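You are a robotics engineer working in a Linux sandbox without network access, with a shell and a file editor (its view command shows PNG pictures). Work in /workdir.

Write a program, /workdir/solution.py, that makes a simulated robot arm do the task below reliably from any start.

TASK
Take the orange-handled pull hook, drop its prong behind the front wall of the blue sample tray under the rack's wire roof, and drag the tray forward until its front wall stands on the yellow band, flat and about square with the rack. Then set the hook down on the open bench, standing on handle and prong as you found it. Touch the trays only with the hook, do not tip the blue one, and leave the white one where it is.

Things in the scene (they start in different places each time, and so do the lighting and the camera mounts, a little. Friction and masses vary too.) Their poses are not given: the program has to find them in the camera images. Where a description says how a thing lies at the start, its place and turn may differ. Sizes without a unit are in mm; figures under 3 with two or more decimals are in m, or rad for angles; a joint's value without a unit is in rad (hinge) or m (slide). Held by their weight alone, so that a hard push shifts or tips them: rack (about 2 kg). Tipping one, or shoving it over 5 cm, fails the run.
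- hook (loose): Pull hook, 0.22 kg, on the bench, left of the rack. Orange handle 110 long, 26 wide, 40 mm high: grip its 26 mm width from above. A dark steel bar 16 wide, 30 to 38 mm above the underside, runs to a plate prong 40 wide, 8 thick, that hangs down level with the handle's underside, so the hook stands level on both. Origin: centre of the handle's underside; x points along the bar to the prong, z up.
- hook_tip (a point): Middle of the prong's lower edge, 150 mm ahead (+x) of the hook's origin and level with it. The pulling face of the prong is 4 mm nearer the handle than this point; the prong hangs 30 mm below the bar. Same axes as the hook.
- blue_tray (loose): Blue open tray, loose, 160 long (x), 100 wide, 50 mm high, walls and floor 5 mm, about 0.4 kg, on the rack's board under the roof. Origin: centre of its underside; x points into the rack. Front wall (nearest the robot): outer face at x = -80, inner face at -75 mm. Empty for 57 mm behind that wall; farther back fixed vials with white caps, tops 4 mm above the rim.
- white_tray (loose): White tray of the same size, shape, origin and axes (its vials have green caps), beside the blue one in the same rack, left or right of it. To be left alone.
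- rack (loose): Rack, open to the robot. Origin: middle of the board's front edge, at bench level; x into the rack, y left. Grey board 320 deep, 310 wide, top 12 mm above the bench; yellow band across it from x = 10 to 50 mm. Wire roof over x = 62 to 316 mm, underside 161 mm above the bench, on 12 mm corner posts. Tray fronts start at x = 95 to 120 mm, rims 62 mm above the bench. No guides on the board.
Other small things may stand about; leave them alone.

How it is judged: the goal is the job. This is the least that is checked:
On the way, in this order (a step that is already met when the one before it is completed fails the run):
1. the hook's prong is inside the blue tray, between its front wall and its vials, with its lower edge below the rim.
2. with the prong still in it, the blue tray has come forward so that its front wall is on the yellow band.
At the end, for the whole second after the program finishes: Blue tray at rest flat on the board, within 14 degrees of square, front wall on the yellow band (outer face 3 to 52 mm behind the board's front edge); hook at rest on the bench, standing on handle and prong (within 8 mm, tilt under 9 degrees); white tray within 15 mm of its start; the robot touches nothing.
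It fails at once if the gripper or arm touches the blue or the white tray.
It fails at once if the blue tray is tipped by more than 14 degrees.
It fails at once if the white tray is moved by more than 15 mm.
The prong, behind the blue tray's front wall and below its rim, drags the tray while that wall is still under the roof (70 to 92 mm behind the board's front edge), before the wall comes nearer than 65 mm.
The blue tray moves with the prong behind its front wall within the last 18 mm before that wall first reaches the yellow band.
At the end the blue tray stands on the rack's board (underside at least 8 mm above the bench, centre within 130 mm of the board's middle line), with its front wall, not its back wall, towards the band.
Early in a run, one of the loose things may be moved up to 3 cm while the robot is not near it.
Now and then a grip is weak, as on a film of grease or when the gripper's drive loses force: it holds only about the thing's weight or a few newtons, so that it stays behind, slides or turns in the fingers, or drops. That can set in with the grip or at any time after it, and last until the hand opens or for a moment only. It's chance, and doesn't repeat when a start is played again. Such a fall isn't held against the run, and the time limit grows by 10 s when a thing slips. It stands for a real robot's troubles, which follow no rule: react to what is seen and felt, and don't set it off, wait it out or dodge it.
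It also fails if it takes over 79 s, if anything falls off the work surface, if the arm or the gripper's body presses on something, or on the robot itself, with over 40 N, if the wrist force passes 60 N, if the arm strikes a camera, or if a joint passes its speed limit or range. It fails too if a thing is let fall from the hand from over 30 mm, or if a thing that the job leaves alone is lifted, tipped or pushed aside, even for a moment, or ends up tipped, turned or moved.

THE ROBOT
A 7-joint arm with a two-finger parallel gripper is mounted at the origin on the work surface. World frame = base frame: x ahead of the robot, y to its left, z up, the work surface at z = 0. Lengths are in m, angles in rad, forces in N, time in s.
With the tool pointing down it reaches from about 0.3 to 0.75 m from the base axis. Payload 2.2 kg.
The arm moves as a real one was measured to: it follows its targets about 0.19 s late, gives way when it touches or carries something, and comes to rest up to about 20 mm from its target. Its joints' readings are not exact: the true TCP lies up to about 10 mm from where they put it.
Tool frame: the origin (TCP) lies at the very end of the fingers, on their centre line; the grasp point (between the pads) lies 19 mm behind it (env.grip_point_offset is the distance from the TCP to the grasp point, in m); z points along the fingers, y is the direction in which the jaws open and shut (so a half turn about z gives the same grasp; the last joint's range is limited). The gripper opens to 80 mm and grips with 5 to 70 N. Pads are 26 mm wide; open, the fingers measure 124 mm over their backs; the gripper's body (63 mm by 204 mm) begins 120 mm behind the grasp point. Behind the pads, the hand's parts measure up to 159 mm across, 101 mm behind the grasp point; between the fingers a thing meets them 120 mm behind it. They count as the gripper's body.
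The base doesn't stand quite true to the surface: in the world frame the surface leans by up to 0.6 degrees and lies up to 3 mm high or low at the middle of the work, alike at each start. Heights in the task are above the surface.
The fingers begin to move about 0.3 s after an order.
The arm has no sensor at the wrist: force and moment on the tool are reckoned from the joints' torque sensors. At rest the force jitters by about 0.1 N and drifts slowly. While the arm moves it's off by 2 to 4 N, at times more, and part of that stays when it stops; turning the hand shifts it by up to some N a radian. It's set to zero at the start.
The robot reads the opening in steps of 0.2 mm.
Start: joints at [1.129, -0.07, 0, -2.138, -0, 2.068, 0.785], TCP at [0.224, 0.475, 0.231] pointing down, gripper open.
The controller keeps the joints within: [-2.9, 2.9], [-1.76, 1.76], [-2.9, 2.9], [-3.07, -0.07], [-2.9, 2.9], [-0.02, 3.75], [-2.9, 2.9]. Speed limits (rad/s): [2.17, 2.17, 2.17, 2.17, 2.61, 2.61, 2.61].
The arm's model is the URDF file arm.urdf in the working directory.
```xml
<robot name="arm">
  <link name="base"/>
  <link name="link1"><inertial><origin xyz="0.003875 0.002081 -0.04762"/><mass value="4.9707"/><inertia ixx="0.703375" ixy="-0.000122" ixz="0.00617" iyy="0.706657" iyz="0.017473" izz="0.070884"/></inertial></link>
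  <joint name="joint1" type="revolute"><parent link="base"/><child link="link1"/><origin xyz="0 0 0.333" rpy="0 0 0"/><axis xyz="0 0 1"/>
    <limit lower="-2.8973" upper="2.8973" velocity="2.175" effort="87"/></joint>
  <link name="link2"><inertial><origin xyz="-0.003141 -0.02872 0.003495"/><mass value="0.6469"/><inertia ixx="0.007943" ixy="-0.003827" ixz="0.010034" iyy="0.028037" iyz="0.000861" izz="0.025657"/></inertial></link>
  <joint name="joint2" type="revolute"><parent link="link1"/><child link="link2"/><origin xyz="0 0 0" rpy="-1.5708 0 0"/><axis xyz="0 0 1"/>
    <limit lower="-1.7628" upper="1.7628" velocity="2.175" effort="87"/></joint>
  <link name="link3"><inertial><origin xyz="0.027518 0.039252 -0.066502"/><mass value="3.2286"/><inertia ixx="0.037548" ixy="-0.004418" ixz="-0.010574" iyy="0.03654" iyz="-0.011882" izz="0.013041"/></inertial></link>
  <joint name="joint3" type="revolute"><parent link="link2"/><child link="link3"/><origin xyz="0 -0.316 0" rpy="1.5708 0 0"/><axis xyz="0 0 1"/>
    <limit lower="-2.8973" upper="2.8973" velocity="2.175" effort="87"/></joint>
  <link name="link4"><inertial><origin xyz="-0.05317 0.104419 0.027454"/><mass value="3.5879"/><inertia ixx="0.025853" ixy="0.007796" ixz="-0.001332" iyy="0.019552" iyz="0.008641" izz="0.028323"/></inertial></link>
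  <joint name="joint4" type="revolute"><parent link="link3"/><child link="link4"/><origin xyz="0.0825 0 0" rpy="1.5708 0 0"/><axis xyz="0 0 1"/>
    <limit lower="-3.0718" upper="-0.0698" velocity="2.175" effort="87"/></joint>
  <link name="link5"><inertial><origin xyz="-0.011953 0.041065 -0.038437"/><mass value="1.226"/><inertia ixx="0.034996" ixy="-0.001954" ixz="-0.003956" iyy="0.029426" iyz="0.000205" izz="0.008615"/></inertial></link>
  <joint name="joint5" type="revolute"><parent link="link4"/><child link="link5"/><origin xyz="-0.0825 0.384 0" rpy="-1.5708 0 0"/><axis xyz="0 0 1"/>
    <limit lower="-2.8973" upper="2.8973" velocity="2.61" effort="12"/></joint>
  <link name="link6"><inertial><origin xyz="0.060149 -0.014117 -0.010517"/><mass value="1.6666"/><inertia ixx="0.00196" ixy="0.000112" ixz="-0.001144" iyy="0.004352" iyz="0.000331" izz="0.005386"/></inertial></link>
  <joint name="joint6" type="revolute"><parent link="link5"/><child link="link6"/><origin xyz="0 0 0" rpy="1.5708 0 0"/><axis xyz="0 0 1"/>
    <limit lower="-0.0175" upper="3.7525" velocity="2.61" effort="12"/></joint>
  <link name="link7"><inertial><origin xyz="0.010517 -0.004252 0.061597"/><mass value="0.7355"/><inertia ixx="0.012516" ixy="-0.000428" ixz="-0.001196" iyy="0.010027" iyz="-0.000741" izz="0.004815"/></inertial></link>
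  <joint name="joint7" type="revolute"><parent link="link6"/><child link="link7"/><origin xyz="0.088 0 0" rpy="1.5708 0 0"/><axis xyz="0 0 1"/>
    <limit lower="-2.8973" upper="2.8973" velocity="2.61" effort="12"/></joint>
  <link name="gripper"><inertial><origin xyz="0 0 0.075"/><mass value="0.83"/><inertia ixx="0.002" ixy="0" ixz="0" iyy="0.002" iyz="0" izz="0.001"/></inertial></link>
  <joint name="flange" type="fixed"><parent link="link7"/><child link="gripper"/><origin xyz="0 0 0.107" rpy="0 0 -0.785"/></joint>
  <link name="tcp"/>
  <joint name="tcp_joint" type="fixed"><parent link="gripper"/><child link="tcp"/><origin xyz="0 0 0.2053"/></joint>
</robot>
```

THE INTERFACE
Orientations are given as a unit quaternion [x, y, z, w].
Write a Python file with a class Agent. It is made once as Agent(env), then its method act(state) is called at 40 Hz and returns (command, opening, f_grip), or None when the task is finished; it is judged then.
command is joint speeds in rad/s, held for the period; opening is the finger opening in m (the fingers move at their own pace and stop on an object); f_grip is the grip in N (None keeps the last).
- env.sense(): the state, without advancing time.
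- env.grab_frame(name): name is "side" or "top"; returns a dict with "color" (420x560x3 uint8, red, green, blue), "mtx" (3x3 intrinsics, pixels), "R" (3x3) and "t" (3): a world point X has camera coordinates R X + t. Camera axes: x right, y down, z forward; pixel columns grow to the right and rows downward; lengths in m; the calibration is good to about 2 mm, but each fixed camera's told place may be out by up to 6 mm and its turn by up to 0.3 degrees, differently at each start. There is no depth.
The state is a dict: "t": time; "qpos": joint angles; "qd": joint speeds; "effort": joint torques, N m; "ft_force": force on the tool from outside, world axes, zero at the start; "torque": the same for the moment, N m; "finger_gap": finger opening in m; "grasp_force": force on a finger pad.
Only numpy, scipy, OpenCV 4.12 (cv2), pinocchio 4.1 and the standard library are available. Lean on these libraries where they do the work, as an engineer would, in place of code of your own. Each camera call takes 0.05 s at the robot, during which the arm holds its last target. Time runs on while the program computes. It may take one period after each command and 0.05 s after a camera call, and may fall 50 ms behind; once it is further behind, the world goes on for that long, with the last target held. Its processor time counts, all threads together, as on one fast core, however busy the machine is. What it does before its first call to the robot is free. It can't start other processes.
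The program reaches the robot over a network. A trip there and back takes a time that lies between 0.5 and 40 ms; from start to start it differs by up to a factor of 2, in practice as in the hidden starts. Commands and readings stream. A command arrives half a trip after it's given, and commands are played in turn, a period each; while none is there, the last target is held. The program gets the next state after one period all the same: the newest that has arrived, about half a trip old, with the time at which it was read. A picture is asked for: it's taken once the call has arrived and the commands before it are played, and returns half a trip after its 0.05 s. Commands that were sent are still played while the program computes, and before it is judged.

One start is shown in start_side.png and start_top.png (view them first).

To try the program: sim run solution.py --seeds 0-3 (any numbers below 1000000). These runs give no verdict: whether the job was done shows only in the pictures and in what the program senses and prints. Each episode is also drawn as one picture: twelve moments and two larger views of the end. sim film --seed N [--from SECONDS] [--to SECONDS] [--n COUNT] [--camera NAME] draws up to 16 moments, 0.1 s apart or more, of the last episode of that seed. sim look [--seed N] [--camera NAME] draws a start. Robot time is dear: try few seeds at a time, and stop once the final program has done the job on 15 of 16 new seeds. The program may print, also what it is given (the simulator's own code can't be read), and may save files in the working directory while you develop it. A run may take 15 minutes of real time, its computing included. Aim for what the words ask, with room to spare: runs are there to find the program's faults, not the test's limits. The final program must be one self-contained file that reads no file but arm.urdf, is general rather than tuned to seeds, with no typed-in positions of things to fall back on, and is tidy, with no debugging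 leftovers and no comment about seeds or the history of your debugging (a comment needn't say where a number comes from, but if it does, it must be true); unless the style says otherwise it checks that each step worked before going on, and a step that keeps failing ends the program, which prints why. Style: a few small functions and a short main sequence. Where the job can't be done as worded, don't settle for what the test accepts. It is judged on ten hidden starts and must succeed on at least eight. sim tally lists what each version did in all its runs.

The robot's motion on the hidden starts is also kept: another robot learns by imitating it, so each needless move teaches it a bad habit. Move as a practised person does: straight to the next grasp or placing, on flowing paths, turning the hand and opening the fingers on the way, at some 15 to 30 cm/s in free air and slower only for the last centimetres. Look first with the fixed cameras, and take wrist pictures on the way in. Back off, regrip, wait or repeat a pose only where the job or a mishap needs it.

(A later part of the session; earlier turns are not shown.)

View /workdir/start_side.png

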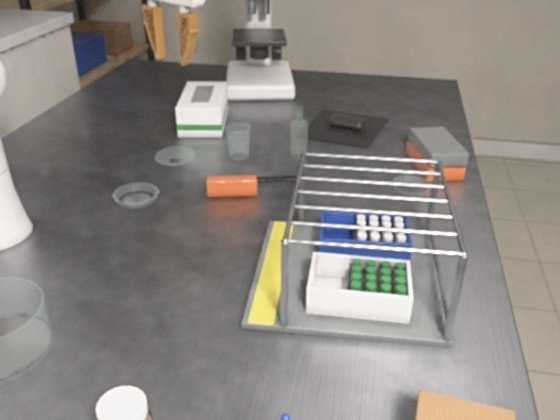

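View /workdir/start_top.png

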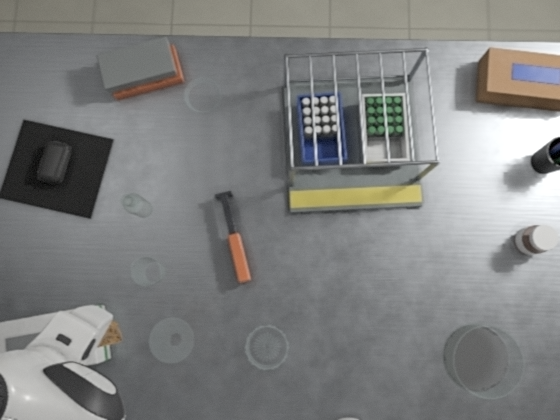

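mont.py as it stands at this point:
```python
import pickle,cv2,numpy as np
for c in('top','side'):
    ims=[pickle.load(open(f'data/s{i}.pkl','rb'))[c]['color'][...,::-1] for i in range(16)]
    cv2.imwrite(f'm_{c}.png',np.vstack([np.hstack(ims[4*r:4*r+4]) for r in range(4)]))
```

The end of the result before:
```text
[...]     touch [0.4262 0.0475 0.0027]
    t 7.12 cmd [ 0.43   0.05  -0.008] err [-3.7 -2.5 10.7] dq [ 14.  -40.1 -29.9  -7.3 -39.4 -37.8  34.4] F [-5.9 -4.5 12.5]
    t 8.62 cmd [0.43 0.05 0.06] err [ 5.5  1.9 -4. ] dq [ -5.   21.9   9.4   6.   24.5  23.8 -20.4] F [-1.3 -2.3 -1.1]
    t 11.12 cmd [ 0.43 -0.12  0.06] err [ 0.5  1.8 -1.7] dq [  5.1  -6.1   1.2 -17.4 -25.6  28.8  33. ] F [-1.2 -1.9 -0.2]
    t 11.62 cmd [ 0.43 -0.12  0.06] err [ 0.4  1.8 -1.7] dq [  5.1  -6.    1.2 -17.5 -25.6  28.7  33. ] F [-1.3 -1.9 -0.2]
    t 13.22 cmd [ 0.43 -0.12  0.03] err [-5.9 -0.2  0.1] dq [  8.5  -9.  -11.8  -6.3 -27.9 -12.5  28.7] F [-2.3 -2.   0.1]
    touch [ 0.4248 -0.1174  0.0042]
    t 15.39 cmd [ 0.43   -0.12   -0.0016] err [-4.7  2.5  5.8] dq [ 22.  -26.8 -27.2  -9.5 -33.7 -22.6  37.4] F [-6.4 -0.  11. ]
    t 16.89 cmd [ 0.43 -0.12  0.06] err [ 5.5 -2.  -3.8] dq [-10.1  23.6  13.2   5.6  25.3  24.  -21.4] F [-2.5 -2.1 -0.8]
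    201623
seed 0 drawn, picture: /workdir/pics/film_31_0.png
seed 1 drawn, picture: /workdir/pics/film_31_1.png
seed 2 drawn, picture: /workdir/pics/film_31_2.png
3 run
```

```bash
cd /workdir; cat > plot.py <<'E'
import numpy as np,cv2
def plot(t,series,fn,W=1600,H=170):
    out=[]
    for name,ys in series:
        im=np.full((H,W,3),255,np.uint8);lo=min(np.min(y) for y in ys);hi=max(np.max(y) for y in ys)+1e-9
        X=lambda t_:(t_-t[0])/(t[-1]-t[0])*(W-1);Y=lambda y:(H-5-(y-lo)/(hi-lo)*(H-10))
        for s in range(int(t[0])+1,int(t[-1])+1): cv2.line(im,(int(X(s)),0),(int(X(s)),H),(225,)*3);cv2.putText(im,str(s),(int(X(s)),H-3),0,.35,(0,0,0))
        cv2.line(im,(0,int(np.clip(Y(0),-5,H+5))),(W,int(np.clip(Y(0),-5,H+5))),(180,)*3)
        for y,c in zip(ys,[(0,0,255),(0,150,0),(255,0,0),(0,0,0),(200,0,200),(0,160,200),(150,150,0)]): cv2.polylines(im,[np.c_[X(t),Y(np.array(y))].astype(np.int32)],False,c,1,cv2.LINE_AA)
        cv2.putText(im,'%s [%.3g, %.3g]'%(name,lo,hi),(5,14),0,.5,(0,0,0));im[-1]=0;out.append(im)
    cv2.imwrite(fn,np.vstack(out))
E
python3 - <<'E'
import pickle,numpy as np
from plot import plot
log,fr=pickle.load(open('data/p154912.pkl','rb'))
t=np.array([l[0]['t'] for l in log]);q=np.array([l[0]['qpos'] for l in log]);c=np.array([l[1] for l in log]);v=np.gradient(c,axis=0)*40
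for j in range(7):
    m=(t<5)|((t>8.4)&(t<13)); m[:12]=0
    best=[]
    for d in range(3,12):
        e=np.roll(c[:,j],d)-q[:,j];vv=np.gradient(q[:,j])*40;mm=m&(abs(vv)>.01)
        if mm.sum()<10: continue
        A=np.c_[np.sign(vv),np.ones(len(t))][mm];x=np.linalg.lstsq(A,e[mm],rcond=None)[0];best.append((np.std(e[mm]-A@x).round(4),d,x.round(4)))
    print(j,min(best,key=lambda b:b[0]) if best else None)
plot(t,[('j%d'%j,[(np.roll(c[:,j],7)-q[:,j])*(t>.3)*1e3,np.clip(v[:,j]*100,-30,30)]) for j in range(7)]+[('F',np.array([l[0]['ft_force'] for l in log]).T)],'z.png')
E
```

View /workdir/z.png

```text
0 (np.float64(0.0033), 9, array([0.0098, 0.0041]))
1 (np.float64(0.0087), 11, array([ 0.0189, -0.0141]))
2 (np.float64(0.0036), 8, array([0.0095, 0.0035]))
3 (np.float64(0.0125), 11, array([ 0.0115, -0.0019]))
4 (np.float64(0.0039), 8, array([0.0246, 0.0055]))
5 (np.float64(0.0055), 10, array([ 0.0216, -0.0072]))
6 (np.float64(0.0082), 8, array([ 0.0282, -0.0017]))
```

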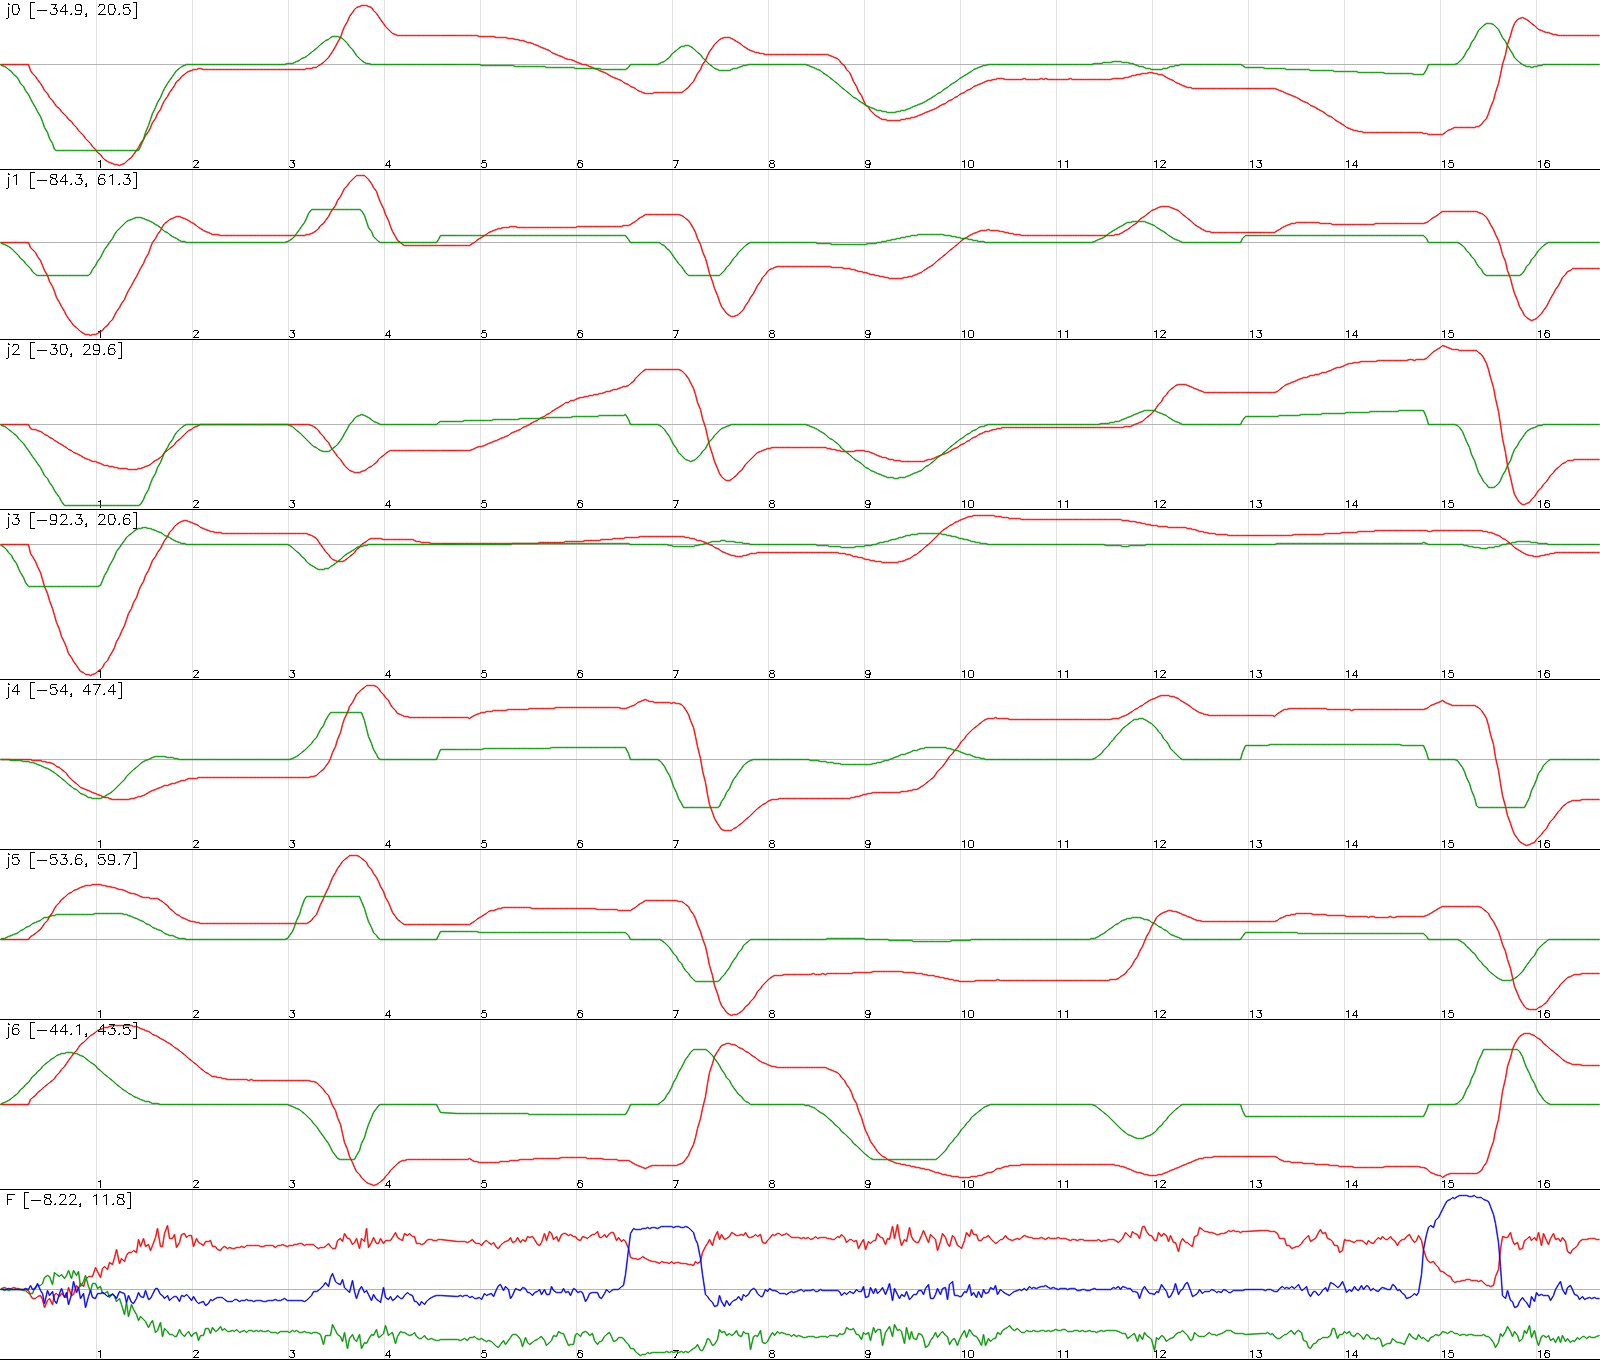

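```bash
cd /workdir; cat > vis.py <<'E'
import itertools
from collections import deque, namedtuple

import cv2
import numpy as np
import pinocchio as pin
from scipy.optimize import least_squares

# A coloured box in its thing's frame; `colour` maps red, green, blue to a score.
Box = namedtuple("Box", "name low high colour contrast")
HANDLE = Box("hook", (-.055, -.013, 0), (.055, .013, .040),
             lambda r, g, b: r - g - 2 * np.maximum(0, 2.3 * g - r - 1.3 * b), 20)
TRAY = Box("blue tray", (-.080, -.050, 0), (.080, .050, .050),
           lambda r, g, b: b - np.maximum(r, g), 15)
BAND = Box("yellow band", (.010, -.155, .0119), (.050, .155, .012),
           lambda r, g, b: np.minimum(r, g) - b - np.maximum(0, r - g), 20)
BOARD_TOP = .012
ON_PLANE = np.array([.02, .02, 0, 0, 0, .2])

class Failure(Exception): pass

def pose(x=0., y=0., z=0., roll=0., pitch=0., yaw=0.):
    return pin.SE3(pin.rpy.rpyToMatrix(roll, pitch, yaw), np.array([x, y, z], float))


def place(frame, points):
    return np.asarray(points) @ frame.rotation.T + frame.translation


def project(view, points):
    rays = (points @ view["R"].T + view["t"]) @ view["mtx"].T
    return rays[..., :2] / rays[..., 2:]


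def unproject(view, pixels, z):
    eye = -view["R"].T @ view["t"]
    rays = np.c_[pixels, np.ones(len(pixels))] @ np.linalg.inv(view["mtx"]).T @ view["R"]
    return eye + rays * ((z - eye[2]) / rays[:, 2:])


def sample(view, pixels):
    """Red, green and blue at a 2-D array of pixel positions."""
    rgb = cv2.remap(view["color"], pixels.astype(np.float32), None, cv2.INTER_LINEAR)
    return np.moveaxis(rgb.astype(np.float32), -1, 0)


def detect(top, box, z):
    """Rough pose of the patch that best matches the box in colour and size."""
    score = box.colour(*cv2.split(top["color"].astype(np.float32)))
    mask = cv2.morphologyEx((score > 1.5 * box.contrast).astype(np.uint8), cv2.MORPH_CLOSE, np.ones((7, 7)))
    size, centre = np.subtract(box.high, box.low), np.add(box.high, box.low) / 2
    found = []
    for contour in cv2.findContours(mask, cv2.RETR_EXTERNAL, cv2.CHAIN_APPROX_SIMPLE)[0]:
        if cv2.contourArea(contour) < 100: continue
        outline = unproject(top, contour[:, 0], z + centre[2])[:, :2].astype(np.float32)
        (x, y), sides, angle = cv2.minAreaRect(outline)
        yaw = np.radians(angle) + (np.pi / 2 if (sides[0] > sides[1]) != (size[0] > size[1]) else 0)
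        yaw = (yaw + np.pi / 2) % np.pi - np.pi / 2
        misfit = np.abs(np.sort(sides) - np.sort(size[:2])).sum()
        found.append((misfit, pose(x, y, z, yaw=yaw) * pose(*-centre[:2])))
    found.sort(key=lambda f:f[0])
    if DBG: print(box.name,[round(f[0],3) for f in found],end=' ')
    return found[0][1]
DBG=1

def edges(view, box, frame, reach):
    """Points of the box's outline, with the image normal and the colour edge nearby for each."""
    corners = np.array(list(itertools.product(*zip(box.low, box.high))))
    pixels = project(view, place(frame, corners))
    hull = cv2.convexHull(pixels.astype(np.float32), returnPoints=False)[:, 0]
    points, normals = [], []
    for a, b in zip(hull, np.roll(hull, -1)):
        du, dv = pixels[b] - pixels[a]
        length = np.hypot(du, dv)
        for share in np.arange(2, length - 1.5, 2.5) / length:
            points.append(corners[a] + share * (corners[b] - corners[a]))
            normals.append((dv / length, -du / length))
    points, normals = np.array(points), np.array(normals)
    steps = np.arange(-reach - 1.5, reach + 1.6, .25)
    lines = project(view, place(frame, points))[:, None] + steps[:, None] * normals[:, None]
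    score = np.maximum(box.colour(*sample(view, lines)), 0)
    drop = score[:, :-12] - score[:, 12:]
    best, rows = drop.argmax(1), np.arange(len(points))
    seen = drop[rows, best] > box.contrast
    return points[seen], normals[seen], lines[rows, best + 6][seen], len(points)


def fit(views, box, frame, slack, reach=8):
    """Refine a pose until the box's outline lies on the colour edges; also the share that does."""
    free = np.flatnonzero(slack)
    def moved(x):
        step = np.zeros(6)
        step[free] = slack[free] * x
        return frame * pose(*step)
    def misses(x):
        at = moved(x)
        return np.concatenate([((project(v, place(at, p)) - e) * n).sum(1) for v, (p, n, e, _) in zip(views, found)])
    x = np.zeros(len(free))
    for r in (reach, reach / 2, 3):
        found = [edges(v, box, moved(x), r) for v in views]
        x = least_squares(lambda x: np.r_[misses(x), x], x, loss="cauchy", f_scale=r / 5, max_nfev=8, ftol=1e-3).x
    return moved(x), (np.abs(misses(x)) < 1).sum() / sum(f[3] for f in found)
E
cat > tv.py <<'E'
from vis import *
import pickle,time
def vec(T): return np.r_[T.translation*1e3,np.degrees(pin.rpy.matrixToRpy(T.rotation))]
def draw(v,items,sc=3):
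    im=cv2.resize(v['color'][...,::-1],None,fx=sc,fy=sc,interpolation=cv2.INTER_CUBIC)
    for box,T in items:
        c=np.array(list(itertools.product(*zip(box.low, box.high))));p=(project(v,place(T,c))+.5)*sc-.5
        cv2.polylines(im,[cv2.convexHull((p*16).astype(np.int32))],True,(0,255,0),1,cv2.LINE_AA,4)
        for e in edges(v,box,T,3)[2]: cv2.circle(im,tuple(((e+.5)*sc-.5).round().astype(int).tolist()),1,(0,0,255),-1)
    return im
np.set_printoptions(suppress=True,precision=1,linewidth=200)
if __name__=='__main__':
  out=[]
  for i in range(16):
    f=pickle.load(open(f'data/s{i}.pkl','rb'));it={'top':[],'side':[]}
    print('seed',i)
    for box,z in((HANDLE,0),(TRAY,.012),(BAND,0)):
        t0=time.process_time();g=detect(f['top'],box,z);t1=time.process_time()
        a,sa=fit([f['top']],box,g,ON_PLANE);t2=time.process_time();b,sb=fit([f['side']],box,a,ON_PLANE,12)
        print(vec(a)[[0,1,5]],'det',(vec(g)-vec(a))[[0,1,5]],'side',(vec(b)-vec(a))[[0,1,5]],'%.2f %.2f  ms %.0f %.0f'%(sa,sb,1e3*(t1-t0),1e3*(t2-t1)))
        it['top'].append((box,a));it['side'].append((box,b))
    if i in(1,5): out.append(np.hstack([draw(f['top'],it['top'])[200:1000,500:1400],draw(f['side'],it['side'])[400:1200,450:1350]]))
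  cv2.imwrite('z.png',np.vstack(out))
E
OMP_NUM_THREADS=1 python3 tv.py
```

View /workdir/z.png

```text
seed 0
hook [np.float64(0.006), np.float64(0.132), np.float64(0.17)] [345.5 355.6  41.3] det [ 1.9  1.1 -1.7] side [-7.6  7.4  2.2] 0.72 0.78  ms 18 15
blue tray [np.float64(0.014), np.float64(0.11)] [717.1 -31.9  -4.6] det [3.9 2.1 1. ] side [-6.4 23.2 -3.7] 0.44 0.43  ms 8 26
yellow band [np.float64(0.004)] [518.3 -84.8  -6.9] det [-0.1  0.1  0.1] side [-5.7  3.3 -0. ] 0.96 0.77  ms 8 11
seed 1
hook [np.float64(0.005), np.float64(0.129)] [362.  305.6  18.1] det [ 0.3  0.7 -0.4] side [  9.8 -14.1  -2.7] 0.67 0.58  ms 11 10
blue tray [np.float64(0.022), np.float64(0.112)] [647.3 102.6   6.1] det [ 1.3 -0.9 -0.3] side [  7.2 -11.8  -0.5] 0.83 0.45  ms 8 10
yellow band [np.float64(0.005)] [465.2  17.2   6.2] det [ 0.1 -0.9 -0. ] side [ 8.1 -8.3 -0.4] 0.95 0.74  ms 10 11
seed 2
hook [np.float64(0.005), np.float64(0.132)] [380.2 195.6  23.9] det [ 0.8 -0.1  0.1] side [ 0.6  5.6 -0.8] 1.00 0.74  ms 12 10
blue tray [np.float64(0.011), np.float64(0.11)] [744.5  20.8  -7.3] det [ 6.2 -1.7 -0.5] side [ 0.2 30.7 -0.4] 0.53 0.45  ms 4 10
yellow band [np.float64(0.011)] [553.1 -33.1  -5.7] det [-0.1 -0.3  0.2] side [ 0.9  8.3 -0. ] 0.94 0.72  ms 5 11
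seed 3
hook [np.float64(0.007), np.float64(0.138)] [498.4 258.3   8.3] det [ 2.3  0.  -0. ] side [ 3.4 -4.9  5.3] 0.93 0.63  ms 5 10
blue tray [np.float64(0.021), np.float64(0.103)] [725.6 -49.2   0.8] det [ 2.2  0.1 -1.7] side [-2.  -5.5 -0.9] 0.47 0.34  ms 6 10
yellow band [np.float64(0.016)] [ 530.5 -118.     1.2] det [ 0.7 -0.5  0.1] side [ 1.8  9.  -0.4] 0.92 0.70  ms 6 10
seed 4
hook [np.float64(0.008), np.float64(0.138)] [443.7 266.7  29.6] det [1.2 0.6 0.3] side [-1.8 -1.   2. ] 0.89 0.62  ms 4 9
blue tray [np.float64(0.016), np.float64(0.102)] [713.1 109.1  -7.6] det [ 3.4 -0.7 -0.6] side [-0.1 27.6 -0.2] 0.52 0.43  ms 4 9
yellow band [np.float64(0.013)] [509.3  56.5  -5.9] det [0.2 1.2 0.1] side [ 0.1 -0.3  0.1] 0.90 0.70  ms 4 11
seed 5
hook [np.float64(0.01), np.float64(0.141)] [380.3 317.9  19.7] det [ 0.3 -0.1 -0.4] side [-7.2  9.  -1.7] 0.76 0.94  ms 5 8
blue tray [np.float64(0.018), np.float64(0.111)] [ 664.9 -133.5   -6.7] det [ 4.9 -4.7  1.4] side [-3.   7.5  1.3] 0.50 0.89  ms 5 10
yellow band [np.float64(0.014)] [491.4 -48.1  -3.2] det [-0.2 -1.1  0.1] side [-2.6  6.7  0.2] 0.94 0.74  ms 5 11
seed 6
hook [np.float64(0.003), np.float64(0.126)] [411.1 297.4   7.4] det [ 1.3 -0.2 -1.4] side [ 6.6  4.  -1.1] 0.82 0.62  ms 6 14
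blue tray [np.float64(0.008), np.float64(0.124)] [ 712.9 -170.2   -3.3] det [ 0.3 -9.3  0.7] side [ 0.4 10.9  0.3] 0.34 0.99  ms 5 12
yellow band [np.float64(0.013)] [512.2 -92.1  -1.6] det [0.1 0.4 0. ] side [ 3.3 11.5 -0.4] 0.90 0.75  ms 6 10
seed 7
hook [np.float64(0.004), np.float64(0.131)] [489.4 295.1  32.4] det [-1.4 -0.8  1.1] side [-6.   5.7  4.2] 0.86 0.69  ms 7 11
blue tray [np.float64(0.026), np.float64(0.121)] [748.   -0.4  -1.3] det [ 4.1 -2.2 -1.2] side [-5.3  1.8 -1.7] 0.74 0.43  ms 6 12
yellow band [np.float64(0.006)] [546.5 -57.6  -3.6] det [-0.5 -0.4  0. ] side [-4.2  8.9 -0.1] 0.92 0.62  ms 7 12
seed 8
hook [np.float64(0.003), np.float64(0.131)] [424.3 232.9  -2.5] det [ 0.4 -0.1 -0.6] side [-2.3  1.2 -7.7] 1.00 0.52  ms 7 9
blue tray [np.float64(0.012), np.float64(0.111)] [ 711.6 -101.2    2.4] det [ 2.  -7.1 -0.5] side [-4.3  3.3  0.4] 0.43 0.85  ms 6 12
yellow band [np.float64(0.004)] [505.7 -40.3   4. ] det [-0.2  0.3  0. ] side [-1.   5.5 -0.2] 0.98 0.73  ms 6 8
seed 9
hook [np.float64(0.005), np.float64(0.134)] [514.  284.9  -0.5] det [ 3.5 -0.6 -0.7] side [-13.    2.5  -1. ] 0.84 0.81  ms 5 9
blue tray [np.float64(0.013), np.float64(0.113)] [769.6 -73.4   5.6] det [ 1.1 -6.5 -0.1] side [-13.5   0.6   0.8] 0.56 0.98  ms 4 11
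yellow band [np.float64(0.018)] [569.1 -17.    3.6] det [ 0.1 -1.5  0.2] side [-10.5   1.8   0.3] 0.80 0.63  ms 6 10
seed 10
hook [np.float64(0.006), np.float64(0.13)] [441.  361.3   6.6] det [ 2.2 -1.3 -3.4] side [-9.1 14.2  2. ] 0.60 0.70  ms 6 10
blue tray [np.float64(0.016), np.float64(0.109)] [702.2  61.1  -1.9] det [ 2.8 -2.1 -0.9] side [-6.4 25.3 -4.7] 0.53 0.55  ms 3 8
yellow band [np.float64(0.005)] [508.8   1.7  -4.8] det [ 0.1 -1.6  0. ] side [-5.7  9.  -0.1] 0.95 0.72  ms 5 11
seed 11
hook [np.float64(0.007), np.float64(0.131)] [450.8 324.6  27. ] det [ 1.9  1.5 -0.5] side [ 3.9 11.3  4.3] 0.80 0.76  ms 7 10
blue tray [np.float64(0.008), np.float64(0.108)] [726.  -48.4  -7.5] det [-8.1  2.   1.3] side [-13.4   9.2  -0.7] 0.51 0.93  ms 4 12
yellow band [np.float64(0.005)] [537.1  41.1  -6.3] det [-0.  -0.2 -0.2] side [ 5.1  8.2 -0.2] 0.98 0.71  ms 5 10
seed 12
hook [np.float64(0.002), np.float64(0.132)] [417.2 220.6  15.9] det [ 1.5 -0.   0. ] side [-7.5  1.7  1.7] 0.98 0.77  ms 5 10
blue tray [np.float64(0.026), np.float64(0.111)] [729.7  34.1  -6.2] det [ 0.8 -0.8 -0.8] side [-2.1 20.   0.4] 0.80 0.49  ms 4 9
yellow band [np.float64(0.004)] [526.2 -25.   -4.4] det [-0.2 -0.6 -0.1] side [-3.7  3.2  0.1] 0.96 0.70  ms 5 10
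seed 13
hook [np.float64(0.001), np.float64(0.058)] [472.8 217.8  11.4] det [1.9 0.1 0.4] side [-12.7   5.6  -1.8] 0.89 0.75  ms 5 8
blue tray [np.float64(0.014), np.float64(0.112)] [736.8 -32.6  -5.3] det [ 1.6 -0.3 -0.9] side [-12.4   1.2  -1.6] 0.36 0.53  ms 5 10
yellow band [np.float64(0.015)] [ 531.8 -100.    -3.3] det [0.2 1.3 0.1] side [-11.5   5.1  -0.1] 0.83 0.65  ms 7 10
seed 14
hook [np.float64(0.007), np.float64(0.139)] [394.2 173.4   8.5] det [1.  0.1 0.1] side [-1.6 -7.7 -1.9] 0.98 0.50  ms 8 10
blue tray [np.float64(0.031), np.float64(0.109)] [ 689.5 -196.4    6.1] det [ 0.7 -0.9  0.9] side [-3.4 -5.4  0.2] 0.90 0.94  ms 4 10
yellow band [np.float64(0.01)] [ 490.  -142.2    5.1] det [-0.1  0.7  0. ] side [-0.6 -2.7 -0.1] 0.96 0.72  ms 5 11
seed 15
hook [np.float64(0.006), np.float64(0.134)] [436.  323.8  19.4] det [ 1.1 -0.  -1.1] side [-1.2 -2.6  3. ] 0.80 0.65  ms 6 10
blue tray [np.float64(0.019), np.float64(0.109)] [ 714.7 -180.5   -7.2] det [-2.4 -4.   0. ] side [-9.2  2.2 -0. ] 0.46 0.98  ms 5 11
yellow band [np.float64(0.005)] [527.  -81.3  -6.1] det [-0.2 -0.8  0.1] side [-1.1  2.6 -0.4] 0.96 0.70  ms 6 11
```

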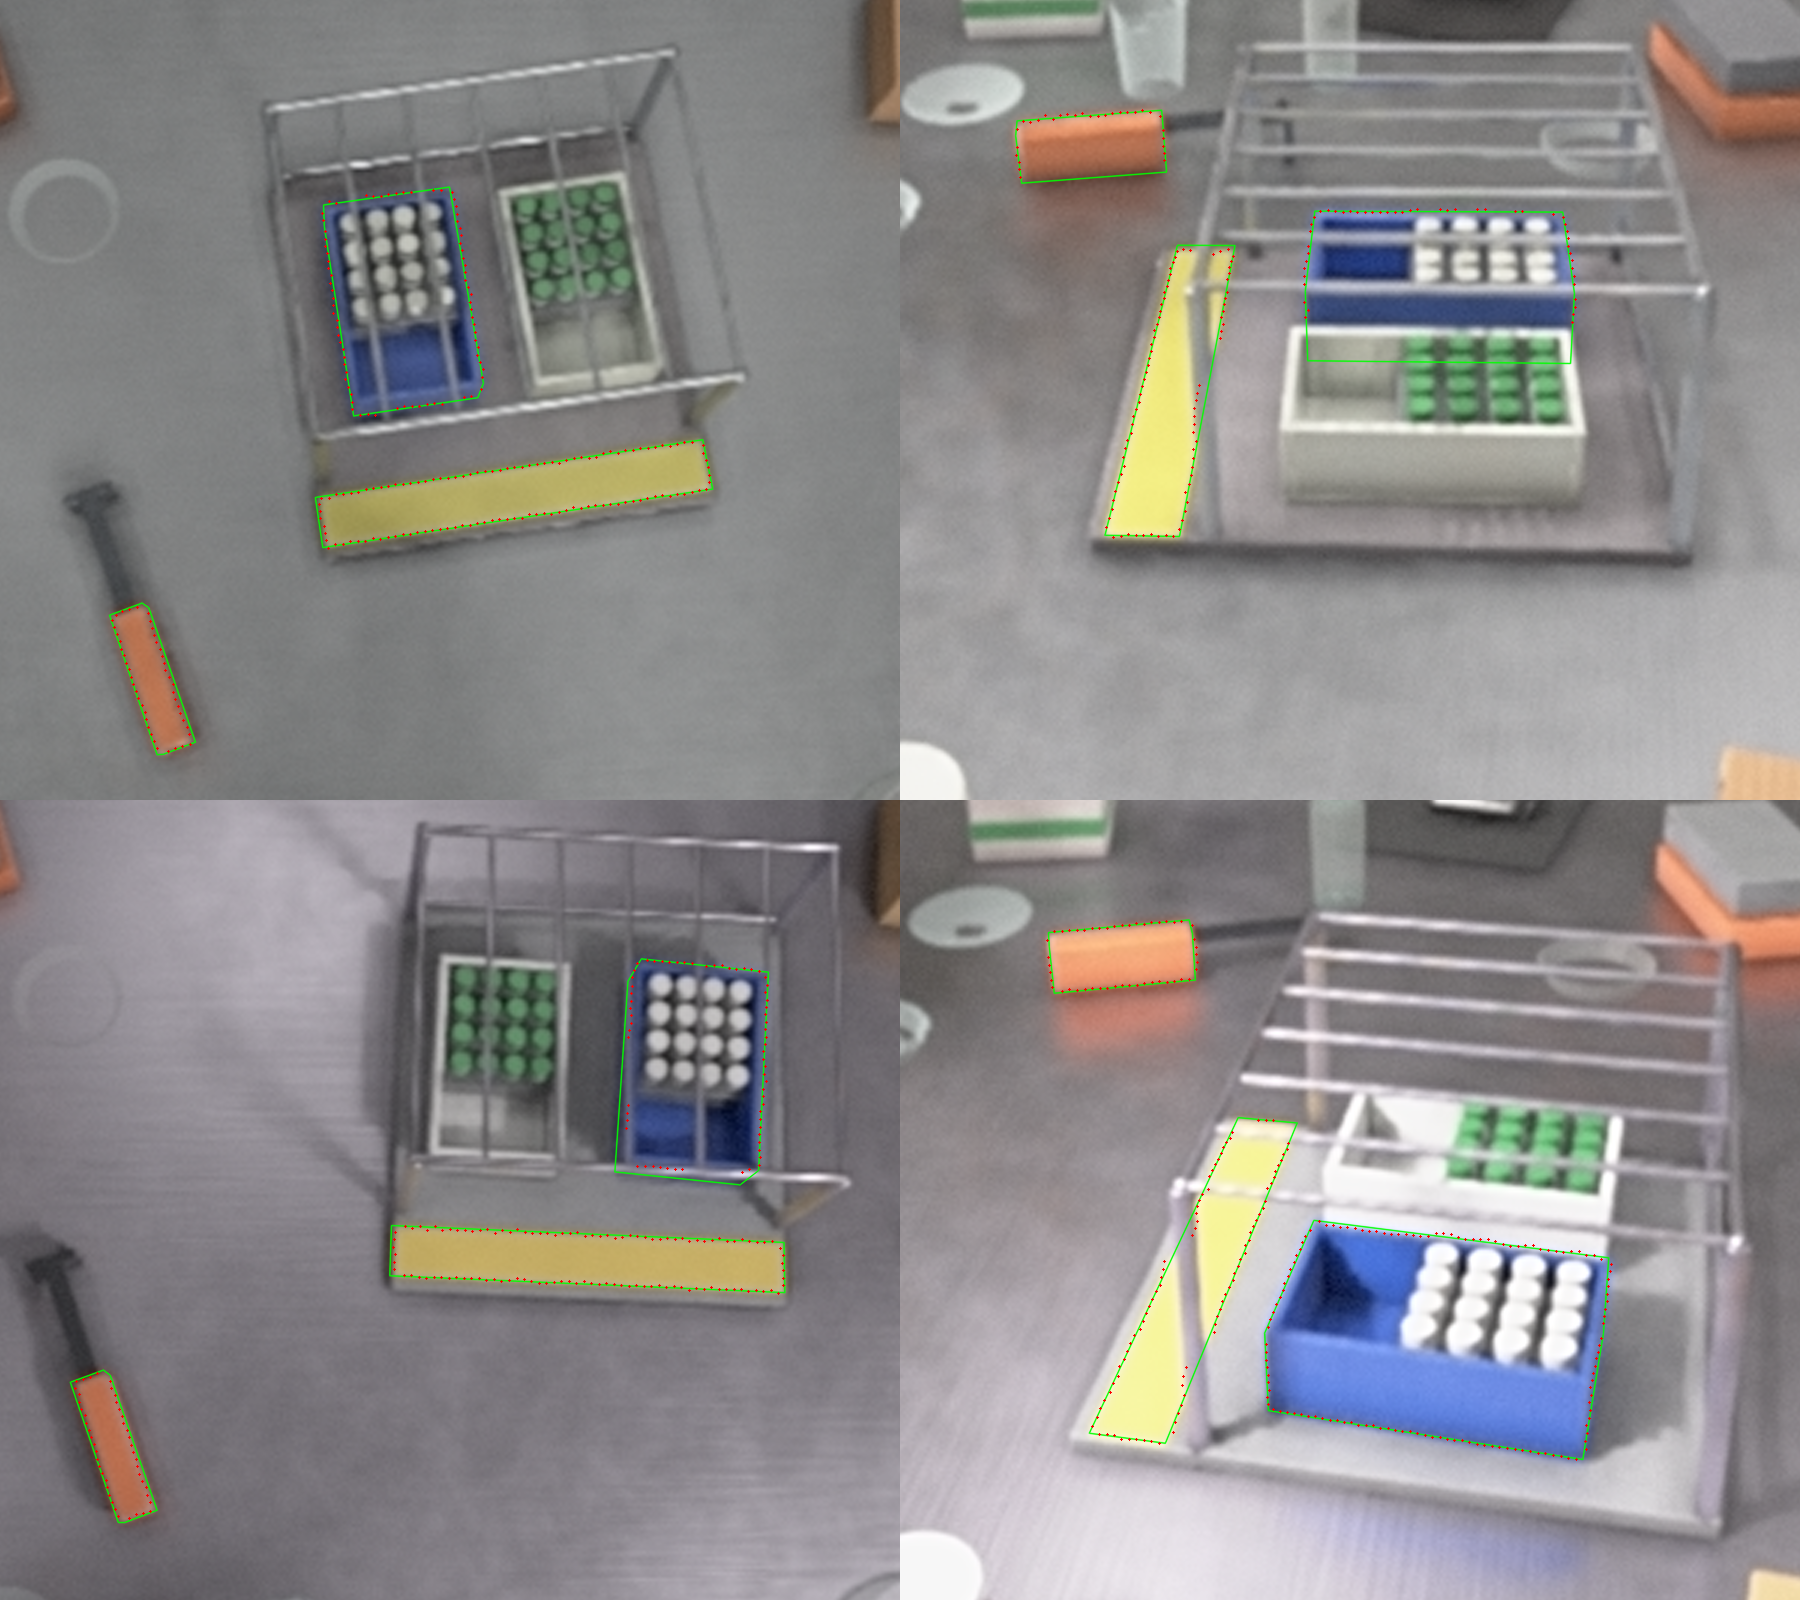

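```bash
cd /workdir; python3 - <<'E'
s=open('vis.py').read()
a=s.index('# A coloured');b=s.index('BOARD_TOP =')
s=s[:a]+'''def orange(r, g, b):
    return r - g

def dark(r, g, b):
    return 130 - np.maximum(np.maximum(r, g), b)

def blue(r, g, b):
    return b - np.maximum(r, g)

def yellow(r, g, b):
    return np.minimum(r, g) - b - np.maximum(0, r - g)

Box = namedtuple("Box", "low high colour")
HOOK = [Box((-.055, -.013, 0), (.055, .013, .040), orange),
        Box((.055, -.008, .030), (.146, .008, .038), dark),
        Box((.146, -.020, 0), (.154, .020, .038), dark)]
TRAY = [Box((-.080, -.050, 0), (.080, .050, .050), blue)]
RACK = [Box((.010, -.153, .0119), (.050, .153, .012), yellow)]
'''+s[b:]
s=s.replace('1.5 * box.contrast','{orange:45,blue:22,yellow:30}[box.colour]').replace('box.contrast','12').replace('box.name,','')
s=s.replace("reach - 1.5, reach + 1.6","reach - 1, reach + 1.1").replace(":-12]",":-8]").replace("12:]","8:]").replace("best + 6","best + 4")
s=s.replace("def fit(views, box,","def fit(views, thing,").replace("zip(views, found)","found").replace("[edges(v, box, moved(x), r) for v in views]","[(v, edges(v, box, moved(x), r)) for v in views for box in thing]").replace("f[3] for f in found","f[3] for _, f in found")
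open('vis.py','w').write(s)
s=open('tv.py').read()
s=s.replace("for box,T in items:","for box,T in [(b,T) for th,T in items for b in th]:").replace("HANDLE","HOOK").replace("BAND","RACK").replace("detect(f['top'],box,z)","detect(f['top'],box[0],z)").replace("(1,5)","(3,8)")
open('tv.py','w').write(s)
E
OMP_NUM_THREADS=1 python3 tv.py | sed 's/np.float64//g'
```

View /workdir/z.png

```text
seed 0
[(0.007)] [346.6 355.7  40.1] det [ 0.5  1.3 -0.2] side [-7.5  1.7 -0.8] 0.80 0.64  ms 12 13
[(0.014), (0.11)] [725.3 -33.1  -5.1] det [-4.3  3.3  1.6] side [-14.9  24.1  -3.7] 0.44 0.40  ms 6 7
[(0.001)] [518.3 -85.1  -6.8] det [-0.1  0.3  0. ] side [-5.9  2.6 -0. ] 0.98 0.80  ms 7 6
seed 1
[(0.005), (0.029)] [361.7 305.   18.2] det [ 0.7  1.7 -0.5] side [  9.  -12.1  -3.4] 0.68 0.58  ms 7 8
[(0.022), (0.112)] [646.8 102.8   6.2] det [ 1.8 -1.1 -0.4] side [ 4.1 28.1 -1.6] 0.83 0.46  ms 7 6
[(0.001)] [465.3  16.7   6.2] det [ 0.1 -0.4 -0. ] side [ 8.3 -9.6 -0.4] 0.97 0.78  ms 10 7
seed 2
[(0.006), (0.059)] [380.7 196.1  24.4] det [ 0.5 -0.3 -0.4] side [ 0.6  4.8 -1.9] 0.91 0.60  ms 7 8
[(0.011), (0.11)] [743.9  21.7  -7.8] det [ 6.8 -2.7  0. ] side [-2.7 -7.7  1.8] 0.44 0.27  ms 7 6
[(0.007)] [553.3 -32.9  -5.7] det [-0.3 -0.5  0.2] side [ 0.4  6.3 -0. ] 0.95 0.74  ms 11 7
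seed 3
[(0.006), (0.055)] [499.1 258.4   8.6] det [ 2.  -0.2 -0.9] side [ 3.8 -3.8 -2.5] 0.88 0.67  ms 6 9
[(0.021), (0.103)] [725.2 -49.3   0.3] det [ 2.6  0.2 -1.2] side [-1.6 -4.4 -0.7] 0.38 0.37  ms 7 6
[(0.012)] [ 530.6 -118.2    1.1] det [ 0.7 -0.2  0.2] side [ 1.9  7.  -0.2] 0.89 0.71  ms 10 9
seed 4
[(0.004), (0.055)] [443.2 266.6  30.2] det [ 1.8  1.1 -0.3] side [-1.  -2.5 -0.2] 0.87 0.50  ms 8 9
[(0.016), (0.102)] [713.  109.9  -7.5] det [ 3.5 -1.5 -0.7] side [-0.4 26.3 -0.4] 0.52 0.42  ms 4 6
[(0.009)] [509.5  58.3  -5.8] det [ 0.1 -0.6  0. ] side [-0.3 -4.1 -0. ] 0.94 0.72  ms 3 6
seed 5
[(0.001), (0.055)] [379.9 317.6  19.1] det [ 0.6  0.6 -0.7] side [-7.1  9.9 -2.2] 0.75 0.78  ms 3 7
[(0.018), (0.111)] [ 664.4 -132.9   -6.4] det [ 5.3 -5.3  1.2] side [-2.6  6.8  1.4] 0.48 0.92  ms 4 8
[(0.01)] [490.9 -49.5  -3.2] det [0.2 0.4 0.1] side [-2.1  6.5  0.2] 0.98 0.75  ms 6 6
seed 6
[(0.014)] [410.7 296.9   6.8] det [ 1.5 -0.1 -1.5] side [ 4.3  8.2 -3.3] 0.71 0.62  ms 5 7
[(0.008), (0.124)] [ 712.2 -170.1   -3.1] det [ 1.  -9.4  0.5] side [ 1.2 10.8 -0. ] 0.14 0.98  ms 5 6
[(0.009)] [512.3 -93.1  -1.6] det [ 0.   1.4 -0. ] side [ 3.2 11.2 -0.4] 0.94 0.78  ms 5 6
seed 7
[(0.008)] [486.4 292.7  33.4] det [ 1.7  1.4 -0.8] side [-3.2  2.6 -1.1] 0.87 0.41  ms 3 7
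[(0.026), (0.121)] [748.2  -0.3  -1.6] det [ 3.9 -2.3 -0.9] side [-6.1  3.3 -0.4] 0.71 0.44  ms 4 7
[(0.002)] [546.3 -57.7  -3.6] det [-0.3 -0.3  0. ] side [-4.2  6.4 -0.1] 0.95 0.64  ms 4 6
seed 8
[(0.01)] [423.9 232.8  -2. ] det [ 1.6  0.2 -0.8] side [-3.7  4.1 -1. ] 0.86 0.41  ms 4 7
[(0.012), (0.111)] [ 710.4 -101.4    1.6] det [ 3.2 -6.9  0.3] side [-3.2  3.5  1.4] 0.29 0.90  ms 5 7
[(0.0)] [505.5 -39.8   3.9] det [-0.  -0.2  0.1] side [-0.8  3.1 -0. ] 0.97 0.74  ms 4 5
seed 9
[(0.005), (0.06)] [514.6 285.   -0.4] det [ 2.9 -0.7 -0.8] side [-14.7   1.3  -9.9] 0.78 0.47  ms 8 18
[(0.013), (0.113)] [769.8 -73.4   5.6] det [ 1.  -6.5 -0. ] side [-13.9   0.9   0.9] 0.48 0.96  ms 6 11
[(0.014)] [569.2 -19.2   3.8] det [-0.1  0.7  0.1] side [-10.4   1.3  -0.1] 0.82 0.65  ms 8 14
seed 10
[(0.01)] [440.7 360.6   4.5] det [ 2.5  0.4 -1.3] side [-9.  14.6  7.8] 0.65 0.57  ms 7 17
[(0.016), (0.109)] [710.   60.8  -2.1] det [-4.9 -1.8 -0.7] side [-14.5  25.6  -4.6] 0.49 0.50  ms 8 14
[(0.003)] [508.8   0.3  -4.8] det [ 0.1 -0.2 -0. ] side [-6.   8.8 -0. ] 0.98 0.74  ms 6 11
seed 11
[(0.006), (0.059)] [451.3 324.9  27.5] det [ 1.3  1.2 -0.9] side [ 3.5 10.9 -3.9] 0.80 0.64  ms 5 13
[(0.008), (0.108)] [708.3 -46.   -7.8] det [ 9.6 -0.4  1.6] side [ 4.3  7.2 -0.6] 0.48 0.87  ms 9 15
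[(0.006)] [536.9  40.4  -6.2] det [ 0.1  0.5 -0.2] side [ 5.   6.5 -0.3] 0.96 0.79  ms 11 11
seed 12
[(0.011), (0.058)] [417.7 220.2  16.2] det [1.1 0.3 0. ] side [-6.5  2.3 -2. ] 0.86 0.64  ms 7 16
[(0.026), (0.111)] [729.5  34.6  -6.2] det [ 0.9 -1.3 -0.9] side [-2. 19. -0.] 0.76 0.48  ms 6 10
[(0.005)] [526.3 -25.2  -4.6] det [-0.3 -0.3  0.1] side [-4.   1.2  0.2] 0.87 0.73  ms 8 11
seed 13
[(0.018)] [473.7 218.1  12.2] det [ 1.2 -0.3 -0.6] side [-12.3   2.  -12.4] 0.88 0.39  ms 4 10
[(0.014), (0.112)] [737.3 -33.5  -5.4] det [ 1.1  0.6 -0.9] side [-10.5  31.3   0.6] 0.16 0.49  ms 6 10
[(0.011)] [532.1 -98.7  -3.1] det [-0.   0.  -0.1] side [-12.2   1.6  -0.1] 0.89 0.63  ms 6 8
seed 14
[(0.004), (0.057)] [394.5 173.6   8.6] det [ 0.8  0.  -0. ] side [-0.4 -8.8 -5.1] 0.92 0.54  ms 5 12
[(0.031), (0.109)] [ 689.  -195.9    6.1] det [ 1.2 -1.4  1. ] side [-2.8 -6.   0.2] 0.71 0.94  ms 7 13
[(0.006)] [ 490.  -141.8    5.3] det [-0.1  0.3 -0.1] side [-0.4 -4.5 -0.3] 0.92 0.70  ms 7 13
seed 15
[(0.006), (0.059)] [435.8 322.6  18.5] det [ 1.5  1.3 -0.5] side [ 1.1 -5.2 -1.6] 0.69 0.70  ms 6 13
[(0.019), (0.109)] [ 709.3 -179.5   -7.5] det [ 3.  -5.   0.4] side [-3.9  1.1  0.5] 0.47 0.94  ms 8 15
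[(0.003)] [527.  -81.9  -6. ] det [-0.2 -0.1 -0. ] side [-1.2  0.9 -0.7] 0.98 0.76  ms 9 11
```

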